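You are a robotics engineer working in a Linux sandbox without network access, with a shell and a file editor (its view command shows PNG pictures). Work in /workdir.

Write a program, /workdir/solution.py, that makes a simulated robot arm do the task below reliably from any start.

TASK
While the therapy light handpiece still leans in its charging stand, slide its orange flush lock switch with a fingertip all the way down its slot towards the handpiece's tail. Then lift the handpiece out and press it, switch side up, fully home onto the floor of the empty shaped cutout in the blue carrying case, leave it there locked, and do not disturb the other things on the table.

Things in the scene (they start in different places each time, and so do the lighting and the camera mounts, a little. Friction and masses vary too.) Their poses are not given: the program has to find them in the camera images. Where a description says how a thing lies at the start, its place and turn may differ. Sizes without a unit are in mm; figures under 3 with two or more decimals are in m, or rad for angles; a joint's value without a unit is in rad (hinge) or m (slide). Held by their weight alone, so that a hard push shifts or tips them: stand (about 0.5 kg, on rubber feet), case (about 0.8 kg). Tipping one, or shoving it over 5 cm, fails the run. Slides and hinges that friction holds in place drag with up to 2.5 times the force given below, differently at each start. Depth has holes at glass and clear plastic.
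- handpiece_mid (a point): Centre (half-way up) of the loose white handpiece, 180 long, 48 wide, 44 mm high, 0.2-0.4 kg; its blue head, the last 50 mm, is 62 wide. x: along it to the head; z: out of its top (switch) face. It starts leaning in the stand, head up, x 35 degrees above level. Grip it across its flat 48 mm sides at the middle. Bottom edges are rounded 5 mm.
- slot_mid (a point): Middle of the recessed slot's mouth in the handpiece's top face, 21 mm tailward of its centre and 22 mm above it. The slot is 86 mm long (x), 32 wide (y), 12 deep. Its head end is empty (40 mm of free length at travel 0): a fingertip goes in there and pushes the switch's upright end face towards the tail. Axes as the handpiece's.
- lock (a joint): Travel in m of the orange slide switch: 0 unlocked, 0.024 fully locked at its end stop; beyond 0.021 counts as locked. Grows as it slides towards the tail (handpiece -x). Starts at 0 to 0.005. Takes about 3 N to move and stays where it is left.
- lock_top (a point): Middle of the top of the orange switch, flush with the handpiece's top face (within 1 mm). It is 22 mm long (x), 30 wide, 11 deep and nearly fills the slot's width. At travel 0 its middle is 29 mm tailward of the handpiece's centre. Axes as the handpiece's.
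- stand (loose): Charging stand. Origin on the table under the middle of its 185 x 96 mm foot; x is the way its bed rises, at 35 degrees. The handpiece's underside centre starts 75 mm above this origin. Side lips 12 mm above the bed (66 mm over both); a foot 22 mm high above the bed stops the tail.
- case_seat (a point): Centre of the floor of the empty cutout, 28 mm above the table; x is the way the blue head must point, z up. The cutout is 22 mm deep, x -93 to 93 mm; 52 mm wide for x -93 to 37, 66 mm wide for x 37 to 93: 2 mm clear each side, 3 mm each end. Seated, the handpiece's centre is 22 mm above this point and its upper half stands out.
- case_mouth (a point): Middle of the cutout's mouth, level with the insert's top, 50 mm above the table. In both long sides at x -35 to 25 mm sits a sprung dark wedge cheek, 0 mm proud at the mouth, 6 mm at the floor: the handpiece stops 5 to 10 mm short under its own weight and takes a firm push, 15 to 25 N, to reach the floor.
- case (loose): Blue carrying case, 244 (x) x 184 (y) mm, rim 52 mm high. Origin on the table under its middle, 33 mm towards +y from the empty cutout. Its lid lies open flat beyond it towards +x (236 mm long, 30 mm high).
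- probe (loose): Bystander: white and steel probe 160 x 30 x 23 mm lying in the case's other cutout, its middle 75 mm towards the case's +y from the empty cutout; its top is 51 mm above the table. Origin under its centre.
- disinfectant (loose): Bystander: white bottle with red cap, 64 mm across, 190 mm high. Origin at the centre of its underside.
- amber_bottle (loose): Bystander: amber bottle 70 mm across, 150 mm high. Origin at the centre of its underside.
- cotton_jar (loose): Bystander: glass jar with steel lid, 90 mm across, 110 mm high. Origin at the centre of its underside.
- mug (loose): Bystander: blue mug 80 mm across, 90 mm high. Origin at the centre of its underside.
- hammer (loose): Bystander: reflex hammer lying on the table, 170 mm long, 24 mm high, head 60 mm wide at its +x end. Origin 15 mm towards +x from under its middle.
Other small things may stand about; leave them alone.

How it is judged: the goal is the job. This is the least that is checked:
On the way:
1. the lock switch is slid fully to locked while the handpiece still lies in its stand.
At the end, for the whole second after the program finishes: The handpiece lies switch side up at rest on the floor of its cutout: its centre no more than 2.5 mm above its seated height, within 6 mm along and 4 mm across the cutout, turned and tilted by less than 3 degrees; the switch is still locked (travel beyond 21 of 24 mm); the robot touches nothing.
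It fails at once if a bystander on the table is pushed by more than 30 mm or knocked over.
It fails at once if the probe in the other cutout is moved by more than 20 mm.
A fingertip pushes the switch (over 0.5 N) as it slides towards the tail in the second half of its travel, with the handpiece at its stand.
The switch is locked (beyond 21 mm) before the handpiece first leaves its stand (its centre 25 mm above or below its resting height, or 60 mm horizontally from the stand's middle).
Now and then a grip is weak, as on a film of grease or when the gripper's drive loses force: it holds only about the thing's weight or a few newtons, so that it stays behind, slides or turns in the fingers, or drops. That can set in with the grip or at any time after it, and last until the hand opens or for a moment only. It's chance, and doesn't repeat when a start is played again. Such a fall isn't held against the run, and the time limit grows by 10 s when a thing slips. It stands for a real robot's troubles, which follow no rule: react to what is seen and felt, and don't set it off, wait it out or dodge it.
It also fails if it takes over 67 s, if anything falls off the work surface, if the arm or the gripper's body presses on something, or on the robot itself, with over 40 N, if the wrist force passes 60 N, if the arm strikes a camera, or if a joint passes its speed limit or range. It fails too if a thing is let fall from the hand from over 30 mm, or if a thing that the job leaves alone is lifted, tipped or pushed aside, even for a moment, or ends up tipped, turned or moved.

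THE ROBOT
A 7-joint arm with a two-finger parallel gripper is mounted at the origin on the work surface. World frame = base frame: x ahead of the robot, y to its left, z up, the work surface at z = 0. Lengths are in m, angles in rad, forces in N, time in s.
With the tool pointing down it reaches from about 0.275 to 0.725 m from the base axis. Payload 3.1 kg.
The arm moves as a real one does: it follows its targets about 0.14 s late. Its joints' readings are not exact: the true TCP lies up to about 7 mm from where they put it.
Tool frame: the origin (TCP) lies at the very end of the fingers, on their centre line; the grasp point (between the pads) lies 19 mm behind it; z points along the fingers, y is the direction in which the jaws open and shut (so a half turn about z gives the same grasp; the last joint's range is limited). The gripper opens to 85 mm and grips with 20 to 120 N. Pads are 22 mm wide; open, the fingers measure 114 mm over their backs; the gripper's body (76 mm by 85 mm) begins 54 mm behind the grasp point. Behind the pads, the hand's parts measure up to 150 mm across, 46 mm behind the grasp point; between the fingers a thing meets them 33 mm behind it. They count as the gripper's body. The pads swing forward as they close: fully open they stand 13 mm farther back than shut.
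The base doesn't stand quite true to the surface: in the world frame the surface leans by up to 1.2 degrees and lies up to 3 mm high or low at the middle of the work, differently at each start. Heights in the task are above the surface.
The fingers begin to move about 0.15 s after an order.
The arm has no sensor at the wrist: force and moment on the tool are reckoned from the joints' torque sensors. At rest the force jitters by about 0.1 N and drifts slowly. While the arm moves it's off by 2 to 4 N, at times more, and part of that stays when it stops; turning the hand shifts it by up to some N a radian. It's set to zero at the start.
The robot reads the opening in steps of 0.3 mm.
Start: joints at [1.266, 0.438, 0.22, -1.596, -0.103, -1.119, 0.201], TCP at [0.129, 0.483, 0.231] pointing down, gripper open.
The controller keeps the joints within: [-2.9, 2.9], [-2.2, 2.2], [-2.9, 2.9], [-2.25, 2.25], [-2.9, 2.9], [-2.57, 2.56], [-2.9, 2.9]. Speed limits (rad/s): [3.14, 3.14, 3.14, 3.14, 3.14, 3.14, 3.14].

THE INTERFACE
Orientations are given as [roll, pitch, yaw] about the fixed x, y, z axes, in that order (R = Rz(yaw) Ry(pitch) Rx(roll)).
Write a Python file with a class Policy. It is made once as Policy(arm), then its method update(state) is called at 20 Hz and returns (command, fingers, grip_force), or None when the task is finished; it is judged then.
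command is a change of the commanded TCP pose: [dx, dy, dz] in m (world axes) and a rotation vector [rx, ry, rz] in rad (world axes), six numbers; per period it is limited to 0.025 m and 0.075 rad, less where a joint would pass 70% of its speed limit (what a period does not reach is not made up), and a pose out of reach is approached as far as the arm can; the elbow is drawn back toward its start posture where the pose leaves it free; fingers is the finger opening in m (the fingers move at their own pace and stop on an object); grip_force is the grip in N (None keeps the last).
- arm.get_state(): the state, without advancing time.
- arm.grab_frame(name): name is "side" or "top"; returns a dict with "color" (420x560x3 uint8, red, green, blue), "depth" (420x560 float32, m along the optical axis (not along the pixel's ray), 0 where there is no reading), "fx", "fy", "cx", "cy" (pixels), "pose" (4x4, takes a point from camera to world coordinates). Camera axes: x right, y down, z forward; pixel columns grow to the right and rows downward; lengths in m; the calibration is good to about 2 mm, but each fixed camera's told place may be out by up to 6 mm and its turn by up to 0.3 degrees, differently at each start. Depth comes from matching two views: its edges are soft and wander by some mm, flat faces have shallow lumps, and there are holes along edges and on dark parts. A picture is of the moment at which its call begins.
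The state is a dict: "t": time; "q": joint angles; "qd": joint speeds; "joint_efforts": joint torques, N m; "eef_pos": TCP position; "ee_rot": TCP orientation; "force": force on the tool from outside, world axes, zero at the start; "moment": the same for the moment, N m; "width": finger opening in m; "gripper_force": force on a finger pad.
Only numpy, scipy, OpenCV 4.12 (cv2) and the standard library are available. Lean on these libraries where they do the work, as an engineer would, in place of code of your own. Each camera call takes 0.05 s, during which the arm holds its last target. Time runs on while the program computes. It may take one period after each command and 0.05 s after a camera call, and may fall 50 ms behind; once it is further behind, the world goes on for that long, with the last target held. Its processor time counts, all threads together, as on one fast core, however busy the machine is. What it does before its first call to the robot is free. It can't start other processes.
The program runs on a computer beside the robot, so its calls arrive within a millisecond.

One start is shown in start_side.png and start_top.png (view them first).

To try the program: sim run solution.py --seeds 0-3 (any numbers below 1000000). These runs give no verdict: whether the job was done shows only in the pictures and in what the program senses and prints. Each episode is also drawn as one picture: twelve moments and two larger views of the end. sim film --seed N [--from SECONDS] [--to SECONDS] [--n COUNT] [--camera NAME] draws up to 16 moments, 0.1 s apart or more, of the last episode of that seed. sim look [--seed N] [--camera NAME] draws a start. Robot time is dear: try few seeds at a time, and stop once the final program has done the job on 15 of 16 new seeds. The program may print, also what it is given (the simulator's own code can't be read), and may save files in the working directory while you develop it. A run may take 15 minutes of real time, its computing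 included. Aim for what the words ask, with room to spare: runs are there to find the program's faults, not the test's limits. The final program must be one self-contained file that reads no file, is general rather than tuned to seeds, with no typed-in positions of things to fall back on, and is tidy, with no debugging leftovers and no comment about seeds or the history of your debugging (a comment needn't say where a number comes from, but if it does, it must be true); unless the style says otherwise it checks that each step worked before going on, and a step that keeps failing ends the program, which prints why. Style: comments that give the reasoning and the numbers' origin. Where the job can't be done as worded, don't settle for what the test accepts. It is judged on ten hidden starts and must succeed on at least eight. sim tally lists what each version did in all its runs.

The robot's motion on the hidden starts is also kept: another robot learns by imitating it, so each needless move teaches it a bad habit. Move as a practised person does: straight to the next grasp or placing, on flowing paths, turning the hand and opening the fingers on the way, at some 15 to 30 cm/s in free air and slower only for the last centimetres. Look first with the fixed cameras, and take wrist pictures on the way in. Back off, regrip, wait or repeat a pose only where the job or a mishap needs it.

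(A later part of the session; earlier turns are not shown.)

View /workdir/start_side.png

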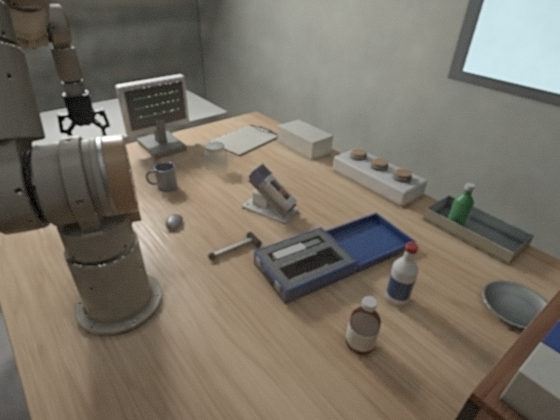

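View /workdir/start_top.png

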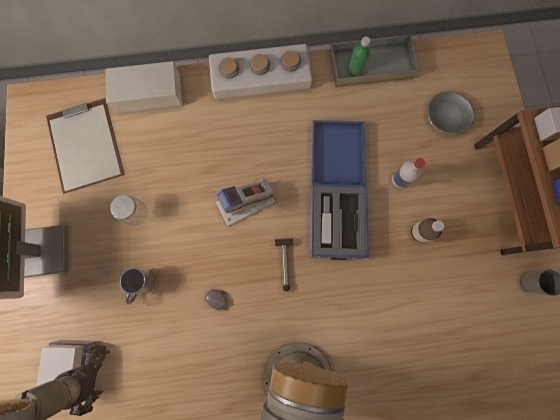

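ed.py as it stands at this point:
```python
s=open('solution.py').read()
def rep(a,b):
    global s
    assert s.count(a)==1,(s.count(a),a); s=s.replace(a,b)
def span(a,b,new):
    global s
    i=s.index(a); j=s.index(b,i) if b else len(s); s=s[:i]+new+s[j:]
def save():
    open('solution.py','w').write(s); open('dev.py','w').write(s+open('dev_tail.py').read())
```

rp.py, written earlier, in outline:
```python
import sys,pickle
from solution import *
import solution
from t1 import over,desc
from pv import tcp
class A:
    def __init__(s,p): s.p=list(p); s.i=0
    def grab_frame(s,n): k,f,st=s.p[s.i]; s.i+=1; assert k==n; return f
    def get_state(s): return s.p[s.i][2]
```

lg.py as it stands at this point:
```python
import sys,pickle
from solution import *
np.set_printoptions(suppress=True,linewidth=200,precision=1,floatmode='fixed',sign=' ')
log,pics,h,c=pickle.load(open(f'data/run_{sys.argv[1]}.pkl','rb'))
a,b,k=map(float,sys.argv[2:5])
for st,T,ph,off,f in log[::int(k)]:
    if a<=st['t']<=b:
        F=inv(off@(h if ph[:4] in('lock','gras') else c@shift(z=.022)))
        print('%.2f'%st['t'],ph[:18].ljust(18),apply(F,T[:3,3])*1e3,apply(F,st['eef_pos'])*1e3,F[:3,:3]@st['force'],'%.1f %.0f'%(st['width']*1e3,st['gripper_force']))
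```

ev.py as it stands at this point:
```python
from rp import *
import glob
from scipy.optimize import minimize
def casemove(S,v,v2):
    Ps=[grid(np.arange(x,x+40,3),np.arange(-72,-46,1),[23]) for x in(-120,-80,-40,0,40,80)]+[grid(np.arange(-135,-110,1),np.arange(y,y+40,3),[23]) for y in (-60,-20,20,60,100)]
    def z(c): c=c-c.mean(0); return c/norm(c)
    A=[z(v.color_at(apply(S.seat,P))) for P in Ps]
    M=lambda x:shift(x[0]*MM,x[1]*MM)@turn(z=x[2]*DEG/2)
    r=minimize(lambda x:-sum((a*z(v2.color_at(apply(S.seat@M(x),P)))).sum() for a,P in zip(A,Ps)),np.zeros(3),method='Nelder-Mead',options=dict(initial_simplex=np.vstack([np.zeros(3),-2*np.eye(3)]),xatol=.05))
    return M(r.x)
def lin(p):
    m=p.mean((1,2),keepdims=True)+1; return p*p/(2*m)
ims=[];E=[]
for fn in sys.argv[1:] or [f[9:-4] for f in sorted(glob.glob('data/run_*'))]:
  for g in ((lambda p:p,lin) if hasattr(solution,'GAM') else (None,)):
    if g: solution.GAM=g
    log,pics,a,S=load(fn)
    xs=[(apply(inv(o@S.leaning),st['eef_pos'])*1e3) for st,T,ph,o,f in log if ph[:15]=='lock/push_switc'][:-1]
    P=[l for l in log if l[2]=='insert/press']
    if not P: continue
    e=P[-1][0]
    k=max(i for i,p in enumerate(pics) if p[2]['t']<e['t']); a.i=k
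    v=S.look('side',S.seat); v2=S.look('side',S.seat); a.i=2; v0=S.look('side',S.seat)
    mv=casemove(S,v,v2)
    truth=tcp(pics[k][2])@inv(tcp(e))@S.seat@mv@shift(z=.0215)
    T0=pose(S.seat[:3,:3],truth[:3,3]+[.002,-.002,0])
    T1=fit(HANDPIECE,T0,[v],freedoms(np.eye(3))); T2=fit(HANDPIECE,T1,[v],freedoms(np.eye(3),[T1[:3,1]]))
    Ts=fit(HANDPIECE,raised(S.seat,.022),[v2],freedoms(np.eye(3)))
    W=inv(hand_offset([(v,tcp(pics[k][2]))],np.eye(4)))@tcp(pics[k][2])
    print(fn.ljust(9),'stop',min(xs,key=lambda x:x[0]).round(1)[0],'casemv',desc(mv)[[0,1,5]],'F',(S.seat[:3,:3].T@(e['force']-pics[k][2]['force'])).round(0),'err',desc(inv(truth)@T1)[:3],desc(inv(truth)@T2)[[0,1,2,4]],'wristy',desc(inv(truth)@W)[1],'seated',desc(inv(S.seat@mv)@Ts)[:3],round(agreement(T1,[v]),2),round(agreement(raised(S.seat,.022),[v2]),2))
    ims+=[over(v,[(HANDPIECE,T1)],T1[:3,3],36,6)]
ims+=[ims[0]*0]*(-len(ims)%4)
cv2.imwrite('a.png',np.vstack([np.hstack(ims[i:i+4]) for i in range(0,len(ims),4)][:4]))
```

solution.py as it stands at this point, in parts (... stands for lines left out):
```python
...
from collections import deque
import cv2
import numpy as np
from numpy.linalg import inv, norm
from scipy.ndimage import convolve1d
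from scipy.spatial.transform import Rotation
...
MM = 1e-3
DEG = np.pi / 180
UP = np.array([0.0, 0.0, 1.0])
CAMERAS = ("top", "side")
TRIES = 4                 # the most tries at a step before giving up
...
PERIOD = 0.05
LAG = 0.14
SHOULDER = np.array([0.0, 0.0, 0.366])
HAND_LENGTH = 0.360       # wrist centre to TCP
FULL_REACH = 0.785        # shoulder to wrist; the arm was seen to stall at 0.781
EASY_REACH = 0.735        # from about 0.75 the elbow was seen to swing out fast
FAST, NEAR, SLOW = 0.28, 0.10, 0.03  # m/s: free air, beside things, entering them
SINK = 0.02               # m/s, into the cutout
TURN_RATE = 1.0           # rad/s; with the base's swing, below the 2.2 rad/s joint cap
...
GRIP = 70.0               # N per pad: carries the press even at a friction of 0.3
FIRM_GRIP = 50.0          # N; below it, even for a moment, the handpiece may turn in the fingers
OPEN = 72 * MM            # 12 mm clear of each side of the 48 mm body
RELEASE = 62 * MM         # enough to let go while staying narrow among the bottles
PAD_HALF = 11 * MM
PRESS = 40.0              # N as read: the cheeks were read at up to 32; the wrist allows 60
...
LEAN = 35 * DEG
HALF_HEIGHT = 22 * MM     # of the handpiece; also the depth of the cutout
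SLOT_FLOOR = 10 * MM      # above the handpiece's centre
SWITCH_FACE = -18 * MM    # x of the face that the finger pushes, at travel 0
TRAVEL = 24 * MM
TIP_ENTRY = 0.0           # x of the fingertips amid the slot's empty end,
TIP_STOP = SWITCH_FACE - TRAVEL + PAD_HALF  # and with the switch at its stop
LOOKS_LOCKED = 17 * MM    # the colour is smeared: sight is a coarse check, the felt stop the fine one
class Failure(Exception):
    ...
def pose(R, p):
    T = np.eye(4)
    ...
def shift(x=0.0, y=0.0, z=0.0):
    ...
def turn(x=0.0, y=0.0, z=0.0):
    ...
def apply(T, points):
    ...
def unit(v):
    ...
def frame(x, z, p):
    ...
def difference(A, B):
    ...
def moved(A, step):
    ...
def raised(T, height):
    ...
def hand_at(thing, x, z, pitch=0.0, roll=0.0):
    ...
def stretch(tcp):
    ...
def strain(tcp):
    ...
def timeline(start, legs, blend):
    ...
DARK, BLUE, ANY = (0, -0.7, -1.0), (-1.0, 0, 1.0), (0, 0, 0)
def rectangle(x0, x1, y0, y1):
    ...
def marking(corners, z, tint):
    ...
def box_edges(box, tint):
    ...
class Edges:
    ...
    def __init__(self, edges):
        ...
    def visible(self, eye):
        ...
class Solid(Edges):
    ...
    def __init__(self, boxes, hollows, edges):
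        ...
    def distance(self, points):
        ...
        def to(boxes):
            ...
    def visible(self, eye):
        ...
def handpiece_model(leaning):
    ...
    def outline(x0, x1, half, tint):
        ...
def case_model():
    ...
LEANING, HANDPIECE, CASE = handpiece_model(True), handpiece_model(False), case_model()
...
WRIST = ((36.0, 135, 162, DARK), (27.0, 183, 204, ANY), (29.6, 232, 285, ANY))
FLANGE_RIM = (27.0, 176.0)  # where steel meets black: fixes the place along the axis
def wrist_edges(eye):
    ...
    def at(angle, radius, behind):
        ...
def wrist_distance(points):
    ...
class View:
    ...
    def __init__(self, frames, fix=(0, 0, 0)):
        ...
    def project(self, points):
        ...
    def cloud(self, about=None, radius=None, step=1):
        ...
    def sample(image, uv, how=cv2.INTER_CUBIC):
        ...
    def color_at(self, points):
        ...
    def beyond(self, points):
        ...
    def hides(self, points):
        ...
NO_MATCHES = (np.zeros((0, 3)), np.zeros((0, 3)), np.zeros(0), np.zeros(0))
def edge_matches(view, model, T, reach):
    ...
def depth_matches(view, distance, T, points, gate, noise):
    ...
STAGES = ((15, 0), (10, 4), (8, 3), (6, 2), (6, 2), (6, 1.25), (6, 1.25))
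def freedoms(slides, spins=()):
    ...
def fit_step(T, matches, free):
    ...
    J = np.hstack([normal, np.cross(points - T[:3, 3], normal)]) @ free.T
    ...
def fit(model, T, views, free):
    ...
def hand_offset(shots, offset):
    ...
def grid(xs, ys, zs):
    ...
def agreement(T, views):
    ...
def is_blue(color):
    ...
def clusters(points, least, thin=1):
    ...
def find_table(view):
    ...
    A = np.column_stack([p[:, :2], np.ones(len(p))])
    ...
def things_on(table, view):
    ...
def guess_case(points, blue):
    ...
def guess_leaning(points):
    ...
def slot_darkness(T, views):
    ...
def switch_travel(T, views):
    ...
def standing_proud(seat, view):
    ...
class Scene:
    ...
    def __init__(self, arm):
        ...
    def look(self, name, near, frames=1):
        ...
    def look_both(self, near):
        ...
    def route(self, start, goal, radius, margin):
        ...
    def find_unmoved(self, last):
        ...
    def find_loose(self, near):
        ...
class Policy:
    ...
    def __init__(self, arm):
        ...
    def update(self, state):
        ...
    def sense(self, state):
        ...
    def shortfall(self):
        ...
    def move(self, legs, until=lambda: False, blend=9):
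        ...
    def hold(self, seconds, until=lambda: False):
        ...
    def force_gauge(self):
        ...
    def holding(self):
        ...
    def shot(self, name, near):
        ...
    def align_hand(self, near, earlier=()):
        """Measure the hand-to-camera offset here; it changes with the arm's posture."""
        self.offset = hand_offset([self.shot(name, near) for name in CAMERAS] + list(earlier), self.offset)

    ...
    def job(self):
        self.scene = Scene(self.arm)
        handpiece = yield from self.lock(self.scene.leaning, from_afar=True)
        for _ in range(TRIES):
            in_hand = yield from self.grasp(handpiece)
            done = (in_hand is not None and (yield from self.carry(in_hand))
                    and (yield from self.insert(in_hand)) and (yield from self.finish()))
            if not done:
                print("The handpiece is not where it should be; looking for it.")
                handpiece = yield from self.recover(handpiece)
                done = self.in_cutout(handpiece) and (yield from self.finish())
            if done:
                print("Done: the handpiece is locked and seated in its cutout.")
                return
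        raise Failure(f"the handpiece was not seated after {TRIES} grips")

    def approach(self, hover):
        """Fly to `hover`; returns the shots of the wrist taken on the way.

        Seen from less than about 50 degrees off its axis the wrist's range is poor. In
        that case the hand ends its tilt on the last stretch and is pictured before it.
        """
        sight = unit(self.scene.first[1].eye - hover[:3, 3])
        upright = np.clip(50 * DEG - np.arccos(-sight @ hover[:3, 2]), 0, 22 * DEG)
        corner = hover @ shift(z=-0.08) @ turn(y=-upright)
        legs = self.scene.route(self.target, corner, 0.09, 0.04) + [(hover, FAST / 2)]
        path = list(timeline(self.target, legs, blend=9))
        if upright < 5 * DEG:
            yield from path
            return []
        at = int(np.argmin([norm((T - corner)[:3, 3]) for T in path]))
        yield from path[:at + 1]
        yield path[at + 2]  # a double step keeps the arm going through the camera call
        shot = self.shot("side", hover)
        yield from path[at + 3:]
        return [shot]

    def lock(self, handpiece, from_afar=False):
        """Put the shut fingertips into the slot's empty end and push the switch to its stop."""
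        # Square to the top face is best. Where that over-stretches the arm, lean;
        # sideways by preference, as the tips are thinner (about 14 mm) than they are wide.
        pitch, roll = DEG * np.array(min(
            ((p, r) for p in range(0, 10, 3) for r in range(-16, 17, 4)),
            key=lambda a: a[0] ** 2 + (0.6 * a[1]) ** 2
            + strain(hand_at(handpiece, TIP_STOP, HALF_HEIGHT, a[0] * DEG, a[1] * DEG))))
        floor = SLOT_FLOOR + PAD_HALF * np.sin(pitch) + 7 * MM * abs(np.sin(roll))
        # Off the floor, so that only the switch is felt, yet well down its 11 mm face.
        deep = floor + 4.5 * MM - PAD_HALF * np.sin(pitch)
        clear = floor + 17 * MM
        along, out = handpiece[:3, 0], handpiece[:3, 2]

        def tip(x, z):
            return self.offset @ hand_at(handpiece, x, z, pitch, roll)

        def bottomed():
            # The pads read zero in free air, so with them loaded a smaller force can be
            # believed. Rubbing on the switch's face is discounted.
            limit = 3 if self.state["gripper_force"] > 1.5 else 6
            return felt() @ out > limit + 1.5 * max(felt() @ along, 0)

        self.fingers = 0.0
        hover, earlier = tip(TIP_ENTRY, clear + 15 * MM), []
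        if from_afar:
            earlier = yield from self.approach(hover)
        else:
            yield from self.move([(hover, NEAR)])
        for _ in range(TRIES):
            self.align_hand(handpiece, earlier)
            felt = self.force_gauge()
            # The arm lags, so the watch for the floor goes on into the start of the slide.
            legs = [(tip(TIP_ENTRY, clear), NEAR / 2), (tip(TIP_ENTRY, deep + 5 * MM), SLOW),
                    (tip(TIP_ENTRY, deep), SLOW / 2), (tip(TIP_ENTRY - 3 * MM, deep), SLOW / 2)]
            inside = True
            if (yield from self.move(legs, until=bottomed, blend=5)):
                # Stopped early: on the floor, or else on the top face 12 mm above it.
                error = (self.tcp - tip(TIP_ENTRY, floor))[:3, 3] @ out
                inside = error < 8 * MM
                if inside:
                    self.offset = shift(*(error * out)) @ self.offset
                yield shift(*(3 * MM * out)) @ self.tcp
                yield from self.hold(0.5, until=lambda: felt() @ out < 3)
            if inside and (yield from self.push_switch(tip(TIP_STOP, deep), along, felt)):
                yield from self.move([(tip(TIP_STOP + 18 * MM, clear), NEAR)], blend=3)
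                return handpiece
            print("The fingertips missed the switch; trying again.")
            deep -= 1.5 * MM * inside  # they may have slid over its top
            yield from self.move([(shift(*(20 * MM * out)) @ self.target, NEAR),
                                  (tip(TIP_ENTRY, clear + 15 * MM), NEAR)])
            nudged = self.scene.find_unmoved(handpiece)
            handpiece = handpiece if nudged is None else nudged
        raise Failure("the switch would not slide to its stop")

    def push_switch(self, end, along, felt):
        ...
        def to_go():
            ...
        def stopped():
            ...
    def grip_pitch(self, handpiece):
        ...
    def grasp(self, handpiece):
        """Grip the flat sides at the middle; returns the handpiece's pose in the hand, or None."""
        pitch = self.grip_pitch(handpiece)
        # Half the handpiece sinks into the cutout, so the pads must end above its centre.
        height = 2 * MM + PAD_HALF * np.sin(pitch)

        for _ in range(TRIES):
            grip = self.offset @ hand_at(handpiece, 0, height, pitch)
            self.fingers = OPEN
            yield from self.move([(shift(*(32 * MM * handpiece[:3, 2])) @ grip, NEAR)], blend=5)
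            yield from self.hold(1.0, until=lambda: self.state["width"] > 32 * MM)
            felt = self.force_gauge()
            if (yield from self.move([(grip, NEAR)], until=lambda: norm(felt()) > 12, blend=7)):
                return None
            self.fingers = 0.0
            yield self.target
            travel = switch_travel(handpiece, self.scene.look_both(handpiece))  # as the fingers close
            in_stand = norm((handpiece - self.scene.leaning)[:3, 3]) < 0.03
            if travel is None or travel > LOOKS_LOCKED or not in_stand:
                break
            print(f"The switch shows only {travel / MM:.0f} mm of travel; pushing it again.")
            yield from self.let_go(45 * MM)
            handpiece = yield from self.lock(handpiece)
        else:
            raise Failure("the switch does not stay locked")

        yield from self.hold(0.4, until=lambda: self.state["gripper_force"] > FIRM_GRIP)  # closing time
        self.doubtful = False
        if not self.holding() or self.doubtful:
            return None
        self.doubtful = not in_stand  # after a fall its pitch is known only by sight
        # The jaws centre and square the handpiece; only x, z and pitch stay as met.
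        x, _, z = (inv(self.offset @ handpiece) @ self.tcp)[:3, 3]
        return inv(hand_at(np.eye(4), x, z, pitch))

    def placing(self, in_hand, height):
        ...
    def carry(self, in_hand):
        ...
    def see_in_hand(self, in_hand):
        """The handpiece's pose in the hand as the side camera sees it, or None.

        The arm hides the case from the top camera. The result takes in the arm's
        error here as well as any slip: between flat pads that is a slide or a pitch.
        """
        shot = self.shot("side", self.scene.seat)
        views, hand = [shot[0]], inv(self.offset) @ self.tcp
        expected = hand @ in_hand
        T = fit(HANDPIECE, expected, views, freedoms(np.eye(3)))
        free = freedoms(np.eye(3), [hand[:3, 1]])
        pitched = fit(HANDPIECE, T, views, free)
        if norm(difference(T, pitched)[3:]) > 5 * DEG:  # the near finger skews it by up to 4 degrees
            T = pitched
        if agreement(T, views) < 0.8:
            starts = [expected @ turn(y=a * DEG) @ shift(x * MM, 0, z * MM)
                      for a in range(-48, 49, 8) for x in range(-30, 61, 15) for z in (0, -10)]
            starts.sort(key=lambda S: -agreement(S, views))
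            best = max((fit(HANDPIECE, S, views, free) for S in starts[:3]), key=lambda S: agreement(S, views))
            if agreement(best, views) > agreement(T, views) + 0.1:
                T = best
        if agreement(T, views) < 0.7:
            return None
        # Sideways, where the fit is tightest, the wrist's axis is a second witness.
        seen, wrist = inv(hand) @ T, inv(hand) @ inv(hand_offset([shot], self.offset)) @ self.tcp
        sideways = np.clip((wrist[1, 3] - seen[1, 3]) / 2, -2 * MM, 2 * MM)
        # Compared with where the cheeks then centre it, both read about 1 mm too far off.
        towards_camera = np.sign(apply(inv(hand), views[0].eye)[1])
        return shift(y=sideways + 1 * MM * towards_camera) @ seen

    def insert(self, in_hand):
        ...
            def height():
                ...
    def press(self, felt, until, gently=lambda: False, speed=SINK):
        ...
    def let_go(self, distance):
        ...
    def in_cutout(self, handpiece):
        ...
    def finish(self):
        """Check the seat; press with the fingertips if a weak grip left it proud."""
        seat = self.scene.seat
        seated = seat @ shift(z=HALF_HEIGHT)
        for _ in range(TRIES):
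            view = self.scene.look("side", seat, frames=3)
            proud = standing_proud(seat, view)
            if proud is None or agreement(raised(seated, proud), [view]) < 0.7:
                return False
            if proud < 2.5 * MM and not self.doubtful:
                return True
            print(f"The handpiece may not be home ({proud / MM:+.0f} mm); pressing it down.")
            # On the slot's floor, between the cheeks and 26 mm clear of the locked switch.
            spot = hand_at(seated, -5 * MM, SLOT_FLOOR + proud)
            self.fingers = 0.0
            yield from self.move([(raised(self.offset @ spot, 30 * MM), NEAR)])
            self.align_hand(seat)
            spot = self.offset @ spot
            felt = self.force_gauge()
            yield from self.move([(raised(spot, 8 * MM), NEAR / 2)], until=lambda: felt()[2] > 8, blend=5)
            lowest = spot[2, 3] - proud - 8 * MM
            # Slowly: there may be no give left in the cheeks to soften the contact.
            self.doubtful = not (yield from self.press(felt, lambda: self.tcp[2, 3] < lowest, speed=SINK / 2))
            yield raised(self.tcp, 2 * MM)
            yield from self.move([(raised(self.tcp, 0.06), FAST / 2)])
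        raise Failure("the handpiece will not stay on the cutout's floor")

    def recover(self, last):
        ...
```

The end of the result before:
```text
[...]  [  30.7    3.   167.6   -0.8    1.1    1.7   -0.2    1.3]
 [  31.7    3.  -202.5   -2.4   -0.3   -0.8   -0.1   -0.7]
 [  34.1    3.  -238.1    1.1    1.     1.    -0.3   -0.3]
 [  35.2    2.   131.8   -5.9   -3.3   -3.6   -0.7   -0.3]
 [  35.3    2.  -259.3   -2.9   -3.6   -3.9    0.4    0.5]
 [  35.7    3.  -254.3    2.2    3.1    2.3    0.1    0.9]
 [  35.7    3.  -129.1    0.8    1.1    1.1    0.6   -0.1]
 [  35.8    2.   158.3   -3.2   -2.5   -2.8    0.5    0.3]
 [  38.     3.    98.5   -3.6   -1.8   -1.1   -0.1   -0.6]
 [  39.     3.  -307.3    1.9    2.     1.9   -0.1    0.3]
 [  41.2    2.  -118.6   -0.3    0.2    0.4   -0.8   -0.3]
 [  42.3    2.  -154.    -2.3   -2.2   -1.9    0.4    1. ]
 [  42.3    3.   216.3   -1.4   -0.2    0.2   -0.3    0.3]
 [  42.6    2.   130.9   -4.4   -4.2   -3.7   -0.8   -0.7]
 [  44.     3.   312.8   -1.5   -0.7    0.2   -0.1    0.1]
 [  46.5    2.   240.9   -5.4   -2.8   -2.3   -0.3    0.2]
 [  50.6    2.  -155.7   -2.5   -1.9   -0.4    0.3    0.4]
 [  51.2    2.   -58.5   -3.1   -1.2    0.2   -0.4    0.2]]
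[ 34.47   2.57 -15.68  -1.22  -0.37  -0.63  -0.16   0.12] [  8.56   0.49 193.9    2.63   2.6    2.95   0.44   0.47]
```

```bash
cd /workdir; mv data/run_* old/; sim film --seed 213 --from 8 --to 14 --n 12; python3 - <<'E'
from ed import *
span('        """Fly to `hover`','        sight = unit','''        """Fly to `hover`; returns a side shot of the wrist taken on the way.

        Seen from less than about 50 degrees off its axis the wrist's range is poor,
        so the hand saves some of its tilt for the last stretch, after the picture.
        """
''')
rep("""        if upright < 5 * DEG:
            yield from path
            return []
""","")
rep("hover[:3, 2]), 0, 22 * DEG)","hover[:3, 2]), 6 * DEG, 22 * DEG)")
rep("        return [shot]\n","        return shot\n")
rep("earlier = yield from self.approach(hover)","earlier = [(yield from self.approach(hover))]")
rep("""        for _ in range(TRIES):
            self.align_hand(handpiece, earlier)
""","""        for attempt in range(TRIES):
            self.align_hand(handpiece, [] if attempt else earlier)
""")
rep("+ list(earlier), self.offset)","+ list(earlier), np.eye(4))")
rep("top face 12 mm above it.\n","top face 12 mm above it.\n                # If a fresh look has not cured that, let the slide tell which it is.\n")
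rep("inside = error < 8 * MM","inside = error < 8 * MM or attempt > 0")
rep("floor + 4.5 * MM","floor + 3.5 * MM")
rep("> 5 * DEG:  # the near finger skews it by up to 4 degrees","> 6 * DEG:  # the fit alone strays by up to 5 degrees")
save()
E
for s in 208 215 14 15 1; do sim run dev.py --seeds $s-$s | grep -v -e drawn -e '1 run'; done; python3 ev.py;python3 - <<'E'
from rp import *
import glob
for f in sorted(glob.glob('data/run_*')):
    log,pics,h,c=pickle.load(open(f,'rb'))
    L=[l for l in log if l[2][:4]=='lock']
    print(f,'lock peak',round(max(norm(l[0]['force']) for l in L)),'floor' if any(l[2]=='lock' for l in L) else '')
E
ls -t pics | grep 213
```

```text
picture: /workdir/pics/part_0_213.png
seed 208: ran (17.01 s, 0.06 s of it while the program computed)
  peaks (forces smoothed over 0.04 s; joint_speed as a share of its limit): {'wrist_N': 36.23, 'joint_speed': 0.64}
  printed:
    t 4.3 offset [-1.5, 5.6, 3.8]
    travel [None, None]
    t 11.6 inhand [-0.4, -0.0, 1.8, -180.0, 0.0, 0.0] [7.1, -0.5, 2.7, -0.0, 0.0, 0.0]
    proud -0.00026596105005535775
    Done: the handpiece is locked and seated in its cutout.
    log 432_-203 [432.0, -202.5, 90.2, 0.4, -35.5, 88.4] [536.9, 129.9, 27.5, 0.5, 0.2, 8.8]
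seed 215: ran (17.66 s, 0.06 s of it while the program computed)
  peaks (forces smoothed over 0.04 s; joint_speed as a share of its limit): {'wrist_N': 40.54, 'joint_speed': 0.38}
  printed:
    t 3.8 offset [0.2, 1.4, -1.9]
    travel [None, np.float64(0.02372694354676596)]
    t 12.1 inhand [-0.4, -0.0, 1.5, -180.0, 0.0, 0.0] [4.1, -4.8, -2.5, 0.0, 0.0, 0.0]
    proud -0.0003493231685942795
    Done: the handpiece is locked and seated in its cutout.
    log 649_241 [649.3, 240.9, 94.4, 1.2, -35.0, 110.5] [524.9, -305.7, 34.7, -0.3, 1.0, 2.0]
seed 14: ran (17.76 s, 0.06 s of it while the program computed)
  peaks (forces smoothed over 0.04 s; joint_speed as a share of its limit): {'wrist_N': 41.16, 'joint_speed': 0.54}
  printed:
    t 4.7 offset [1.9, -1.0, 0.2]
    travel [None, None]
    t 12.3 inhand [-0.1, -0.0, 2.9, -180.0, 0.0, 0.0] [5.2, 3.7, 0.9, -0.0, 0.0, 0.0]
    proud -0.0028584298074717067
    Done: the handpiece is locked and seated in its cutout.
    log 536_-156 [535.9, -155.6, 92.1, -0.4, -34.3, 114.1] [525.1, 227.5, 23.7, -0.5, -0.5, 5.5]
seed 15: ran (16.47 s, 0.07 s of it while the program computed)
  peaks (forces smoothed over 0.04 s; joint_speed as a share of its limit): {'wrist_N': 41.74, 'joint_speed': 0.31}
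  printed:
    t 3.5 offset [-1.4, -1.3, -2.8]
    travel [None, np.float64(0.02259442040786423)]
    t 11.1 inhand [-0.1, -0.0, 2.5, -180.0, 0.0, 0.0] [2.7, -8.5, -0.4, -0.0, 0.0, 0.0]
    proud 0.000866913727719295
    Done: the handpiece is locked and seated in its cutout.
    log 551_93 [551.0, 92.9, 92.2, 0.2, -35.9, 75.7] [502.6, -305.0, 20.8, 0.9, -0.0, -4.0]
seed 1: ran (18.41 s, 0.06 s of it while the program computed)
  peaks (forces smoothed over 0.04 s; joint_speed as a share of its limit): {'wrist_N': 35.52, 'joint_speed': 0.46}
  printed:
    t 5.0 offset [2.4, -1.6, 1.9]
    travel [None, None]
    t 13.0 inhand [2.2, -0.0, 7.3, 180.0, 18.0, 0.0] [6.8, -1.1, 1.2, 0.0, 0.0, -0.0]
    proud -0.001183542215258869
    Done: the handpiece is locked and seated in its cutout.
    log 581_-261 [580.6, -260.7, 89.2, 1.1, -35.6, 117.5] [572.6, 199.4, 24.8, 0.0, 1.1, -2.3]
432_-203  stop -32.1 casemv [-0.6 -0.2 -0.8] F [-2.  0. 31.] err [2.8 0.2 2.4] [ 2.9  0.8  2.8 -2.1] wristy -0.9 seated [ 0.9  0.6 24. ] 0.91 0.98
536_-156  stop -29.3 casemv [ 0.2 -1.6  0.5] F [-3.  2. 35.] err [1.8 2.7 0.4] [ 2.5  1.5  2.2 -2.2] wristy 1.0 seated [-0.1  2.9 24.8] 0.89 0.92
551_93    stop -34.1 casemv [-0.2 -1.3 -0.2] F [-2.  5. 31.] err [1.1 0.9 1. ] [ 1.9  1.   2.3 -1.7] wristy 0.4 seated [ 0.5  0.8 23.2] 0.99 1.0
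581_-261  stop -30.5 casemv [-0.2 -0.3 -0.1] F [-4. -2. 31.] err [0.9 0.1 1.2] [ 0.1  0.1  1.3 -1.7] wristy -0.5 seated [-1.   1.2 23.5] 0.97 0.95
649_241   stop -35.5 casemv [-0.1 -2.4 -0.2] F [-2.  2. 34.] err [ 0.6  3.5 -1.9] [ 2.7  2.7  2.  -4.2] wristy 2.0 seated [-0.   2.9 21.3] 0.96 1.0
data/run_432_-203.pkl lock peak 19 
data/run_536_-156.pkl lock peak 16 
data/run_551_93.pkl lock peak 18 floor
data/run_581_-261.pkl lock peak 16 
data/run_649_241.pkl lock peak 10 
part_0_213.png
film_74_213.png
```

View /workdir/pics/part_0_213.png

```bash
cd /workdir; python3 lg.py 551_93 4.5 8.8 3; sim run solution.py --seeds 300-307 | grep -v drawn; sim run solution.py --seeds 308-315 | grep -v drawn
```

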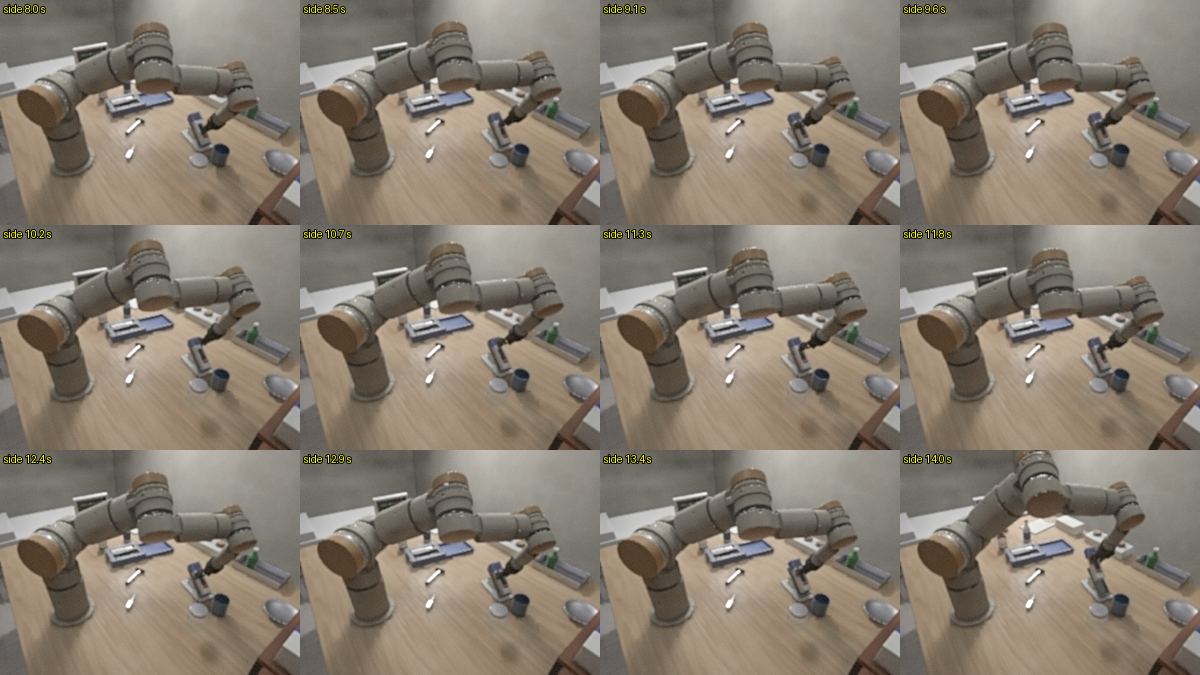

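```text
4.62 lock               [-0.5 -0.1 13.0] [-0.5 -0.1 10.0] [-1.1  3.5  7.5] -0.0 3
4.77 lock/push_switch/m [-1.3 -0.1 13.0] [ 1.1  1.9  7.9] [ 0.5  2.3  0.0] 0.0 0
4.92 lock/push_switch/m [-6.5 -0.0 13.1] [ 0.3  2.0  8.8] [ 0.9  1.5  0.5] 0.0 0
5.07 lock/push_switch/m [-12.5  -0.0  13.2] [-4.0  0.7 11.5] [ 1.3  0.9  2.0] 0.0 0
5.22 lock/push_switch/m [-18.5  -0.0  13.3] [-9.3 -0.8 14.6] [ 1.0 -0.1  3.0] 0.0 0
5.37 lock/push_switch/m [-24.4  -0.0  13.5] [-13.7  -1.1  14.6] [ 7.8  0.3  9.4] -0.0 5
5.52 lock/push_switch/m [-28.0  -0.0  13.5] [-20.0  -1.0  14.7] [ 8.0 -0.9  8.7] -0.0 5
5.67 lock/push_switch/m [-29.8  -0.0  13.5] [-24.2  -0.9  14.8] [ 8.7 -2.0  6.1] 0.0 4
5.82 lock/push_switch/m [-31.6   0.0  13.5] [-26.1  -0.6  14.8] [ 8.2 -1.2  6.4] 0.0 4
5.97 lock/push_switch/m [-33.4   0.0  13.5] [-27.8  -0.2  14.8] [ 7.7 -1.8  6.9] 0.0 4
6.12 lock/push_switch/m [-35.2   0.0  13.5] [-29.6  -0.1  14.8] [ 7.9 -1.3  7.4] 0.0 4
6.27 lock/push_switch/m [-37.0   0.0  13.5] [-31.4  -0.1  14.8] [ 9.0 -1.2  6.9] 0.0 4
6.42 lock/push_switch/m [-38.8   0.0  13.5] [-33.2  -0.1  14.8] [ 8.8 -1.4  6.4] 0.0 4
6.57 lock/push_switch   [-29.0  -0.2  14.7] [-31.0  -0.2  14.7] [12.7 -1.8  8.4] 0.0 6
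6.72 lock/move          [-21.1  -0.1  20.8] [-30.7  -0.2  14.5] [ 8.0 -2.2 13.6] 0.0 6
6.87 lock/move          [-13.0  -0.0  27.0] [-27.3   1.2  18.1] [ 2.0  1.6  1.1] 0.0 0
7.02 grasp/move         [-11.2   0.0  28.0] [-15.7   0.9  25.9] [ 2.6  0.4  3.4] 0.0 0
7.17 grasp/move         [-1.8 -0.0 33.0] [-12.5   2.0  26.9] [-0.0 -1.0  3.3] 5.9 0
7.32 grasp/hold         [  0.0   0.0  34.0] [-4.0  1.7 30.8] [ 0.2  1.7  3.1] 28.3 0
7.47 grasp/move         [ 0.0 -0.0 31.1] [ 0.9 -0.5 33.4] [ 0.9  1.6  3.0] 50.8 0
7.62 grasp/move         [ 0.0 -0.0 19.0] [ 1.2 -0.4 33.1] [ 0.8  1.6  3.3] 71.5 0
7.77 grasp/move         [ 0.0 -0.0  6.1] [ 2.1 -3.6 24.5] [ 0.4  2.0  2.2] 72.1 0
7.92 grasp/move         [ 0.0  0.0  2.1] [ 0.8 -0.8  9.1] [ 1.4  0.2  2.3] 72.1 0
8.07 grasp/hold         [ 0.0  0.0  2.0] [-0.1  1.0  2.4] [ 0.8  2.0  1.6] 72.1 0
8.32 grasp/hold         [ 0.0  0.0  2.0] [-0.1  0.8  2.0] [ 0.9  2.7  3.8] 51.7 1
8.47 carry/move         [  20.5  400.3   46.3] [  20.2  400.1   45.0] [-4.1 -6.4 15.5] 46.2 74
8.62 carry/move         [  20.5  400.4   56.2] [  20.2  400.1   45.0] [-5.0 -8.8 15.1] 46.2 74
8.77 carry/move         [  20.5  400.6   81.4] [  18.1  402.1   48.8] [-1.3 -0.3 -1.0] 46.2 72
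seed 300: ran (20.61 s, 0.06 s of it while the program computed)
  peaks (forces smoothed over 0.04 s; joint_speed as a share of its limit): {'wrist_N': 35.88, 'joint_speed': 0.6}
  printed:
    The handpiece is not where it should be; looking for it.
    Done: the handpiece is locked and seated in its cutout.
seed 301: ran (19.1 s, 0.05 s of it while the program computed)
  peaks (forces smoothed over 0.04 s; joint_speed as a share of its limit): {'wrist_N': 35.5, 'joint_speed': 0.5}
  printed:
    Done: the handpiece is locked and seated in its cutout.
seed 302: ran (18.02 s, 0.07 s of it while the program computed)
  peaks (forces smoothed over 0.04 s; joint_speed as a share of its limit): {'wrist_N': 39.23, 'joint_speed': 0.52}
  printed:
    Done: the handpiece is locked and seated in its cutout.
seed 303: ran (17.52 s, 0.07 s of it while the program computed)
  peaks (forces smoothed over 0.04 s; joint_speed as a share of its limit): {'wrist_N': 41.93, 'joint_speed': 0.47}
  printed:
    Done: the handpiece is locked and seated in its cutout.
seed 304: ran (16.25 s)
  peaks (forces smoothed over 0.04 s; joint_speed as a share of its limit): {'wrist_N': 34.4, 'joint_speed': 0.38}
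  printed:
    Done: the handpiece is locked and seated in its cutout.
seed 305: ran (17.0 s)
  peaks (forces smoothed over 0.04 s; joint_speed as a share of its limit): {'wrist_N': 35.94, 'joint_speed': 0.61}
  printed:
    Done: the handpiece is locked and seated in its cutout.
seed 306: ran (19.07 s, 0.07 s of it while the program computed)
  peaks (forces smoothed over 0.04 s; joint_speed as a share of its limit): {'wrist_N': 32.14, 'joint_speed': 0.57}
  printed:
    Done: the handpiece is locked and seated in its cutout.
seed 307: ran (16.57 s, 0.07 s of it while the program computed)
  peaks (forces smoothed over 0.04 s; joint_speed as a share of its limit): {'wrist_N': 42.41, 'joint_speed': 0.32}
  printed:
    Done: the handpiece is locked and seated in its cutout.
8 run
seed 308: ran (21.02 s, 0.07 s of it while the program computed)
  peaks (forces smoothed over 0.04 s; joint_speed as a share of its limit): {'wrist_N': 38.6, 'joint_speed': 0.63}
  printed:
    The handpiece may not be home (-1 mm); pressing it down.
    Done: the handpiece is locked and seated in its cutout.
seed 309: ran (16.12 s, 0.07 s of it while the program computed)
  peaks (forces smoothed over 0.04 s; joint_speed as a share of its limit): {'wrist_N': 38.44, 'joint_speed': 0.32}
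  printed:
    Done: the handpiece is locked and seated in its cutout.
seed 310: ran (21.07 s, 0.07 s of it while the program computed)
  peaks (forces smoothed over 0.04 s; joint_speed as a share of its limit): {'wrist_N': 40.52, 'joint_speed': 0.42}
  printed:
    The handpiece may not be home (+4 mm); pressing it down.
    Done: the handpiece is locked and seated in its cutout.
seed 311: ran (16.72 s, 0.07 s of it while the program computed)
  peaks (forces smoothed over 0.04 s; joint_speed as a share of its limit): {'wrist_N': 37.65, 'joint_speed': 0.39}
  printed:
    Done: the handpiece is locked and seated in its cutout.
seed 312: ran (20.5 s, 0.05 s of it while the program computed)
  peaks (forces smoothed over 0.04 s; joint_speed as a share of its limit): {'wrist_N': 34.86, 'joint_speed': 0.25}
  printed:
    The handpiece is not where it should be; looking for it.
    Done: the handpiece is locked and seated in its cutout.
seed 313: ran (16.51 s, 0.06 s of it while the program computed)
  peaks (forces smoothed over 0.04 s; joint_speed as a share of its limit): {'wrist_N': 38.0, 'joint_speed': 0.38}
  printed:
    Done: the handpiece is locked and seated in its cutout.
seed 314: ran (24.91 s, 0.06 s of it while the program computed)
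  peaks (forces smoothed over 0.04 s; joint_speed as a share of its limit): {'wrist_N': 37.51, 'joint_speed': 0.57}
  printed:
    The handpiece may not be home (-1 mm); pressing it down.
    The handpiece may not be home (-1 mm); pressing it down.
    Done: the handpiece is locked and seated in its cutout.
seed 315: ran (16.51 s, 0.06 s of it while the program computed)
  peaks (forces smoothed over 0.04 s; joint_speed as a share of its limit): {'wrist_N': 37.04, 'joint_speed': 0.33}
  printed:
    Done: the handpiece is locked and seated in its cutout.
8 run
```

```bash
cd /workdir; python3 - <<'E'
import cv2,glob,numpy as np
ims=[]
for s in range(300,316):
    im=cv2.imread(glob.glob(f'pics/film_*_{s}.png')[0])[675+100:675+420,600+140:600+560].copy(); cv2.putText(im,str(s),(4,16),0,.6,(0,255,0)); ims.append(im)
cv2.imwrite('b.png',np.vstack([np.hstack(ims[i:i+4]) for i in range(0,16,4)]))
E
mv data/run_* old/; sim run dev.py --seeds 300-300 | grep -v drawn; sim run dev.py --seeds 312-312 | grep -v drawn; sed 's/self.doubtful = not in_stand/self.doubtful = True/' dev.py > f_d.py; sim run f_d.py --seeds 314-314 | grep -v drawn; n=$(ls -t data | head -1 | sed 's/run_//;s/.pkl//'); python3 lg.py $n 16 22 3
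```

View /workdir/b.png

```text
seed 300: ran (17.05 s, 0.05 s of it while the program computed)
  peaks (forces smoothed over 0.04 s; joint_speed as a share of its limit): {'wrist_N': 36.51, 'joint_speed': 0.6}
  printed:
    t 4.5 offset [0.3, 4.0, -1.9]
    travel [None, np.float64(0.025260825804557435)]
    t 11.7 inhand [-0.8, -0.0, 0.9, -180.0, 0.0, 0.0] [5.8, -2.2, 1.8, 0.0, 0.0, -0.0]
    proud -0.0012623485444868306
    Done: the handpiece is locked and seated in its cutout.
    log 508_-231 [507.5, -231.4, 94.0, -0.4, -35.2, 77.2] [566.6, 88.8, 30.3, 0.1, -0.4, 4.8]
1 run
seed 312: ran (17.16 s, 0.06 s of it while the program computed)
  peaks (forces smoothed over 0.04 s; joint_speed as a share of its limit): {'wrist_N': 41.45, 'joint_speed': 0.25}
  printed:
    t 3.4 offset [-1.6, 5.5, 1.8]
    travel [None, np.float64(0.023210496563081294)]
    t 11.6 inhand [-1.1, -0.0, 2.7, -180.0, 0.0, 0.0] [-1.2, -4.5, -0.3, 0.0, 0.0, -0.0]
    proud -0.0007476937817817025
    Done: the handpiece is locked and seated in its cutout.
    log 638_251 [638.3, 251.4, 85.1, 0.3, -33.9, 79.1] [474.4, -358.1, 31.9, -1.0, 0.5, 2.7]
1 run
seed 314: ran (24.86 s, 0.06 s of it while the program computed)
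  peaks (forces smoothed over 0.04 s; joint_speed as a share of its limit): {'wrist_N': 35.68, 'joint_speed': 0.57}
  printed:
    t 4.6 offset [0.9, 0.4, -0.6]
    travel [None, None]
    t 12.0 inhand [-0.2, -0.0, 2.8, -180.0, 0.0, 0.0] [5.9, 1.2, 2.0, -0.0, 0.0, -0.0]
    proud -0.001949160417434967
    The handpiece may not be home (-2 mm); pressing it down.
    t 16.5 offset [-2.2, 2.0, 4.8]
    proud -0.0009334969419324199
    The handpiece may not be home (-1 mm); pressing it down.
    t 20.5 offset [-2.1, 1.4, -1.6]
    proud -0.0015600040075994595
    Done: the handpiece is locked and seated in its cutout.
    log 439_-266 [438.9, -265.7, 89.3, -0.7, -35.2, 95.6] [575.9, 63.6, 27.0, 0.3, -0.5, -5.3]
1 run
16.01 finish/move        [-4.7 -1.7 55.6] [-4.8 -2.4 59.3] [ 0.1  2.6  1.1] 56.1 0
16.16 finish/move        [-4.7 -0.5 44.2] [-4.2 -1.2 59.0] [-0.1  3.0  0.8] 33.9 0
16.31 finish/move        [-4.7  0.1 38.5] [-1.1  0.5 50.1] [ 0.7  4.6  1.9] 11.1 0
16.46 finish/move        [-1.8  0.3 33.4] [-2.1  0.3 34.8] [ 0.8  4.1  1.0] 0.0 0
16.71 finish/move        [-2.7  0.3 28.7] [-1.9  0.2 33.4] [ 0.5  4.3  1.6] 0.0 0
16.86 finish/move        [-4.0  0.1 21.3] [-2.3  0.2 29.9] [ 1.2  4.3  2.3] 0.0 0
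17.01 finish/move        [-4.9  0.0 16.4] [-4.4  0.3 21.9] [ 0.2  4.7  1.4] 0.0 0
17.16 finish/press       [-4.9  0.0 15.6] [-5.8  0.3 16.0] [ 0.2  3.4  3.2] 0.0 0
17.31 finish/press       [-4.9  0.0 14.1] [-5.2  0.2 15.1] [ 0.9  3.6  2.5] 0.0 0
17.46 finish/press       [-4.9  0.0 12.6] [-5.2 -0.0 13.9] [ 0.9  3.9  3.0] 0.0 0
17.61 finish/press       [-4.9  0.0 11.1] [-5.4 -0.3 12.2] [ 1.6  4.0  2.2] 0.0 0
17.76 finish/press       [-4.9  0.0  9.6] [-5.4 -0.5 10.8] [ 2.0  4.4  2.5] 0.0 0
17.91 finish/press       [-4.9  0.0  8.1] [-5.5 -0.6  9.3] [ 2.3  4.1  2.4] 0.0 0
18.06 finish/press       [-4.9  0.0  6.6] [-5.5 -0.8  7.8] [ 2.7  4.6  2.2] 0.0 0
18.21 finish/press       [-4.9  0.0  5.1] [-5.4 -0.5  6.2] [ 2.0  4.0  1.5] 0.0 0
18.36 finish/press       [-4.9  0.0  3.6] [-5.4 -0.5  4.7] [ 1.9  4.4  0.5] 0.0 0
18.51 finish/press       [-4.9  0.0  2.1] [-5.4 -0.4  3.2] [ 1.5  5.3  0.6] 0.0 0
18.66 finish/press       [-4.9  0.0  0.6] [-5.3 -0.4  2.1] [ 0.1  5.6  8.4] 0.0 4
18.81 finish/move        [-5.3 -0.4  4.1] [-5.3 -0.4  1.8] [-5.1  7.0 27.0] 0.0 13
18.96 finish/move        [-5.2 -0.4  9.0] [-5.3 -0.4  1.8] [-4.1  6.9 26.1] 0.0 12
19.11 finish/move        [-5.1 -0.3 25.1] [-6.2 -0.3  2.5] [ 2.5  5.6  0.1] 0.0 0
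19.26 finish/move        [-4.9 -0.2 45.4] [-9.1 -2.4 15.8] [-0.5  4.0  0.3] 0.0 0
19.41 finish/move        [-4.8 -0.1 58.8] [-5.0 -1.0 39.6] [ 1.5  4.5  0.3] 0.0 0
19.56 finish/move        [-4.7 -0.0 61.8] [-3.3 -0.3 56.0] [ 0.6  3.9  3.0] 0.0 0
19.86 finish/move        [-4.7 -0.0 61.3] [-4.7 -0.3 60.5] [-0.9  4.4  2.9] 0.0 0
20.01 finish/move        [-4.7  0.0 55.3] [-4.7 -0.2 60.5] [-0.9  4.2  2.6] 0.0 0
20.16 finish/move        [-4.7  0.1 44.4] [-2.7  0.7 60.3] [-1.2  3.6  2.4] 0.0 0
20.31 finish/move        [-4.7  0.2 39.4] [-3.0  2.1 49.3] [-0.3  3.6  2.6] 0.0 0
20.46 finish/move        [-4.9  0.8 45.3] [-6.0  1.9 46.3] [ 0.8  2.3  2.3] 0.0 0
20.71 finish/move        [-4.9  0.7 40.5] [-5.0  0.5 45.6] [ 0.7  3.4  2.1] 0.0 0
20.86 finish/move        [-4.9  0.5 33.0] [-4.8  0.1 41.8] [ 1.4  3.6  1.2] 0.0 0
21.01 finish/move        [-4.9  0.3 25.5] [-5.4 -0.9 33.9] [ 2.3  3.5  0.7] 0.0 0
21.16 finish/move        [-4.9  0.1 18.7] [-5.2 -1.7 26.4] [ 2.5  3.0  2.5] 0.0 0
21.31 finish/move        [-4.9  0.0 17.1] [-5.2 -2.4 19.5] [ 1.2  3.1  3.1] 0.0 0
21.46 finish/press       [-4.9  0.0 15.6] [-5.5 -0.9 16.6] [ 1.6  2.0  2.2] 0.0 0
21.61 finish/press       [-4.9  0.0 14.1] [-5.1  0.6 15.8] [ 1.3  2.6  2.3] 0.0 0
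21.76 finish/press       [-4.9  0.0 12.6] [-5.4  0.9 14.0] [ 2.3  2.3  2.2] 0.0 0
21.91 finish/press       [-4.9  0.0 11.1] [-5.4  0.6 12.5] [ 1.3  2.1  2.1] 0.0 0
```

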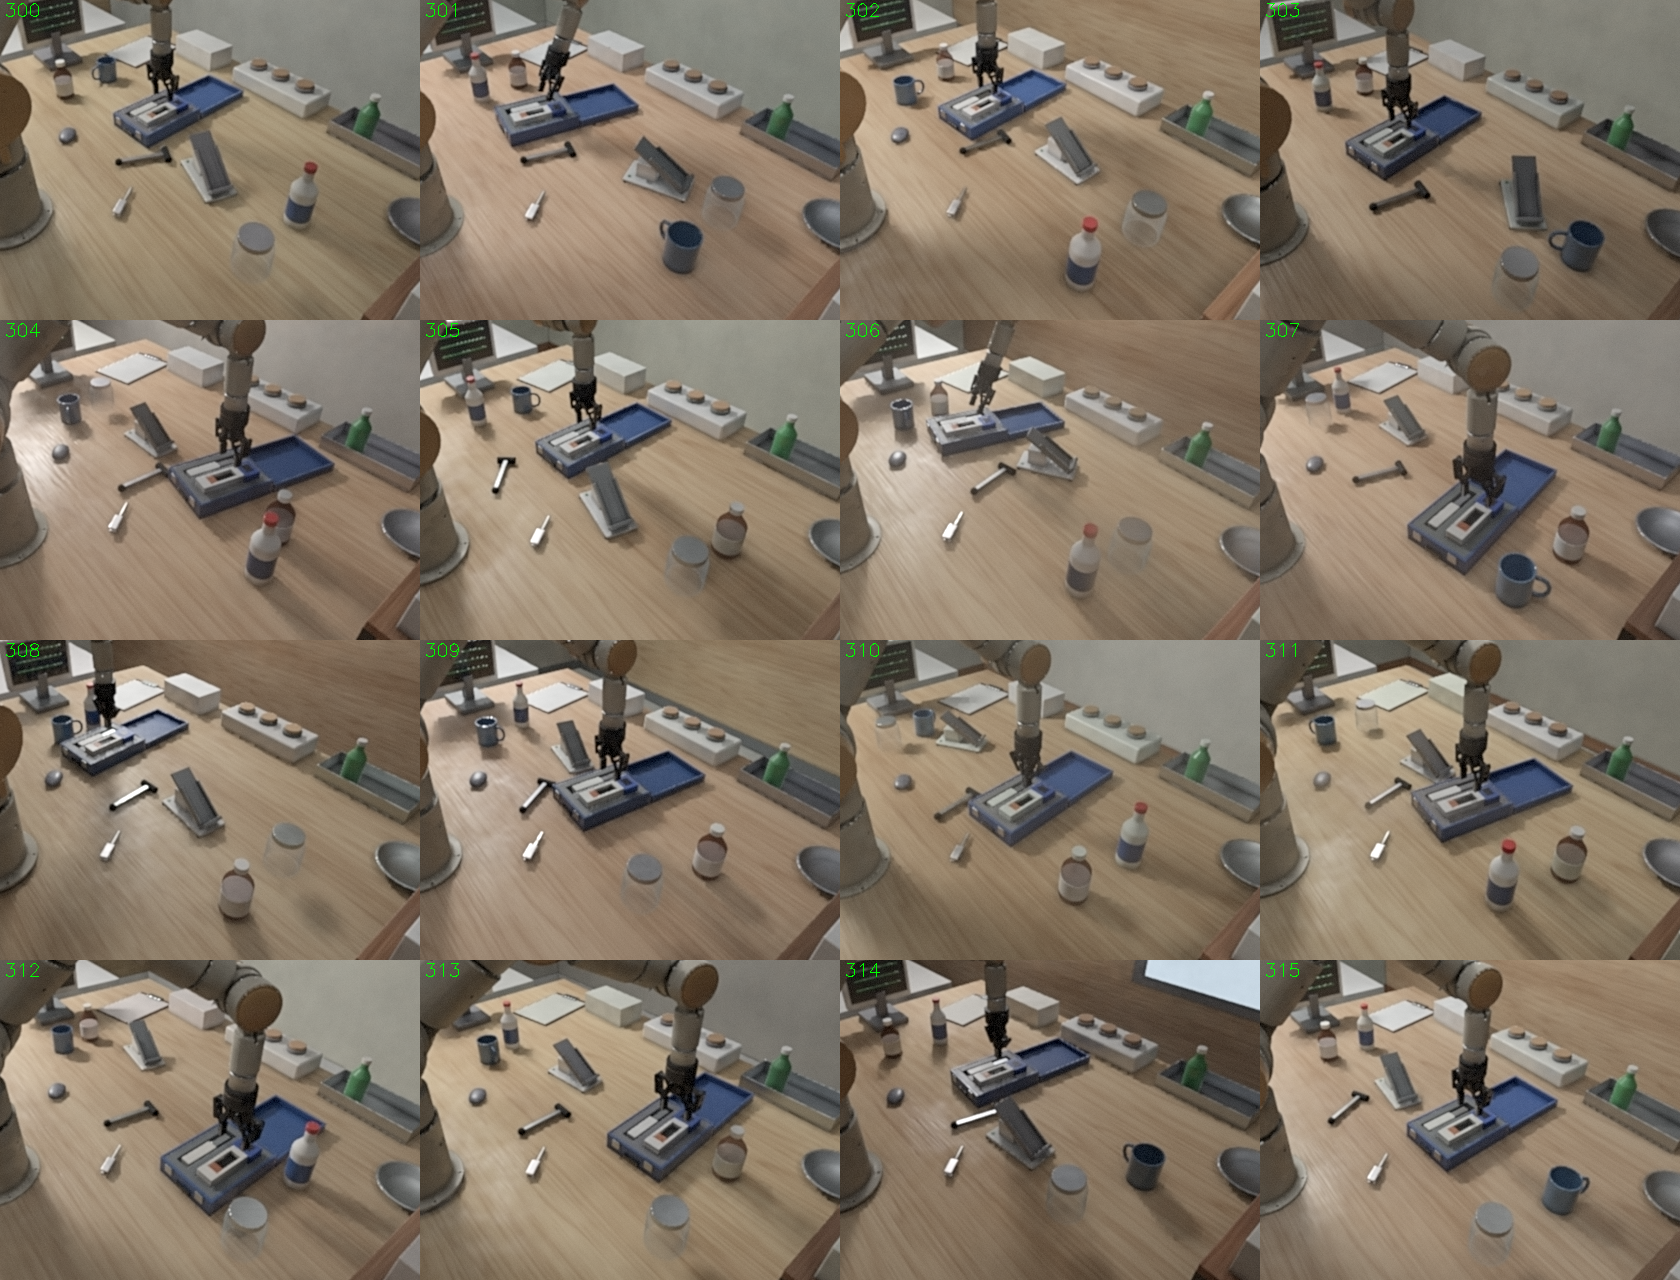

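```bash
cd /workdir; python3 - <<'E'
from ed import *
rep("lowest = spot[2, 3] - proud - 8 * MM","lowest = spot[2, 3] - proud - 14 * MM  # the hand's seen height can be 8 mm out")
save()
E
sed 's/self.doubtful = not in_stand/self.doubtful = True/' dev.py > f_d.py; sim run f_d.py --seeds 314-314 | grep -v drawn; sim run solution.py --seeds 316-317 | grep -v drawn; grep -nE "seed|pickle|open\(|todo" solution.py; wc -l solution.py; sim tally | tail -30
```

```text
seed 314: ran (21.2 s, 0.05 s of it while the program computed)
  peaks (forces smoothed over 0.04 s; joint_speed as a share of its limit): {'wrist_N': 38.62, 'joint_speed': 0.57}
  printed:
    t 4.6 offset [1.5, 0.9, -0.7]
    travel [None, np.float64(0.02182797350753244)]
    t 12.0 inhand [-0.2, -0.0, 2.9, -180.0, 0.0, 0.0] [6.7, 1.8, 1.8, 0.0, 0.0, -0.0]
    proud -0.0013236395676687572
    The handpiece may not be home (-1 mm); pressing it down.
    t 16.6 offset [-2.1, 1.8, 3.8]
    proud -0.001897943513025236
    Done: the handpiece is locked and seated in its cutout.
    log 439_-266 [438.9, -265.7, 89.3, -0.7, -35.2, 95.6] [575.9, 63.6, 27.0, 0.3, -0.5, -5.3]
1 run
seed 316: ran (16.11 s, 0.06 s of it while the program computed)
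  peaks (forces smoothed over 0.04 s; joint_speed as a share of its limit): {'wrist_N': 45.71, 'joint_speed': 0.44}
  printed:
    Done: the handpiece is locked and seated in its cutout.
seed 317: ran (18.26 s, 0.06 s of it while the program computed)
  peaks (forces smoothed over 0.04 s; joint_speed as a share of its limit): {'wrist_N': 39.42, 'joint_speed': 0.5}
  printed:
    Done: the handpiece is locked and seated in its cutout.
2 run
1052 solution.py
versions 1-11: 43 runs
version 12, f_turn-25.py: 1 runs, on seeds 10; peak wrist force 41 N, highest fall 0 mm, largest shift of a thing to be left alone 7 mm
version 13, f_drop.py: 2 runs, on seeds 15-16; peak wrist force 40 N, highest fall 71 mm, largest shift of a thing to be left alone 3 mm
version 14, f_drop2.py: 1 runs, on seeds 19; peak wrist force 29 N, highest fall 62 mm, largest shift of a thing to be left alone 3 mm
version 15, dev.py: 9 runs, on seeds 15,100-107; peak wrist force 42 N, highest fall 4 mm, largest shift of a thing to be left alone 94 mm
version 16, dev.py: 2 runs, on seeds 106-107; peak wrist force 44 N, highest fall 0 mm, largest shift of a thing to be left alone 2 mm
version 17, solution.py: 16 runs, on seeds 200-215; peak wrist force 42 N, highest fall 7 mm, largest shift of a thing to be left alone 74 mm
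version 18, dev.py: 2 runs, on seeds 208,215; peak wrist force 44 N, highest fall 0 mm, largest shift of a thing to be left alone 4 mm
version 19, dev.py: 7 runs, on seeds 1,14-15,208,215,300,312; peak wrist force 42 N, highest fall 16 mm, largest shift of a thing to be left alone 105 mm
version 20, solution.py: 16 runs, on seeds 300-315; peak wrist force 42 N, highest fall 21 mm, largest shift of a thing to be left alone 64 mm
version 21, f_d.py: 1 runs, on seeds 314; peak wrist force 36 N, highest fall 2 mm, largest shift of a thing to be left alone 61 mm
version 22, f_d.py: 1 runs, on seeds 314; peak wrist force 39 N, highest fall 2 mm, largest shift of a thing to be left alone 64 mm
version 23, solution.py as it stands: 2 runs, on seeds 316-317; peak wrist force 46 N, highest fall 2 mm, largest shift of a thing to be left alone 76 mm
```

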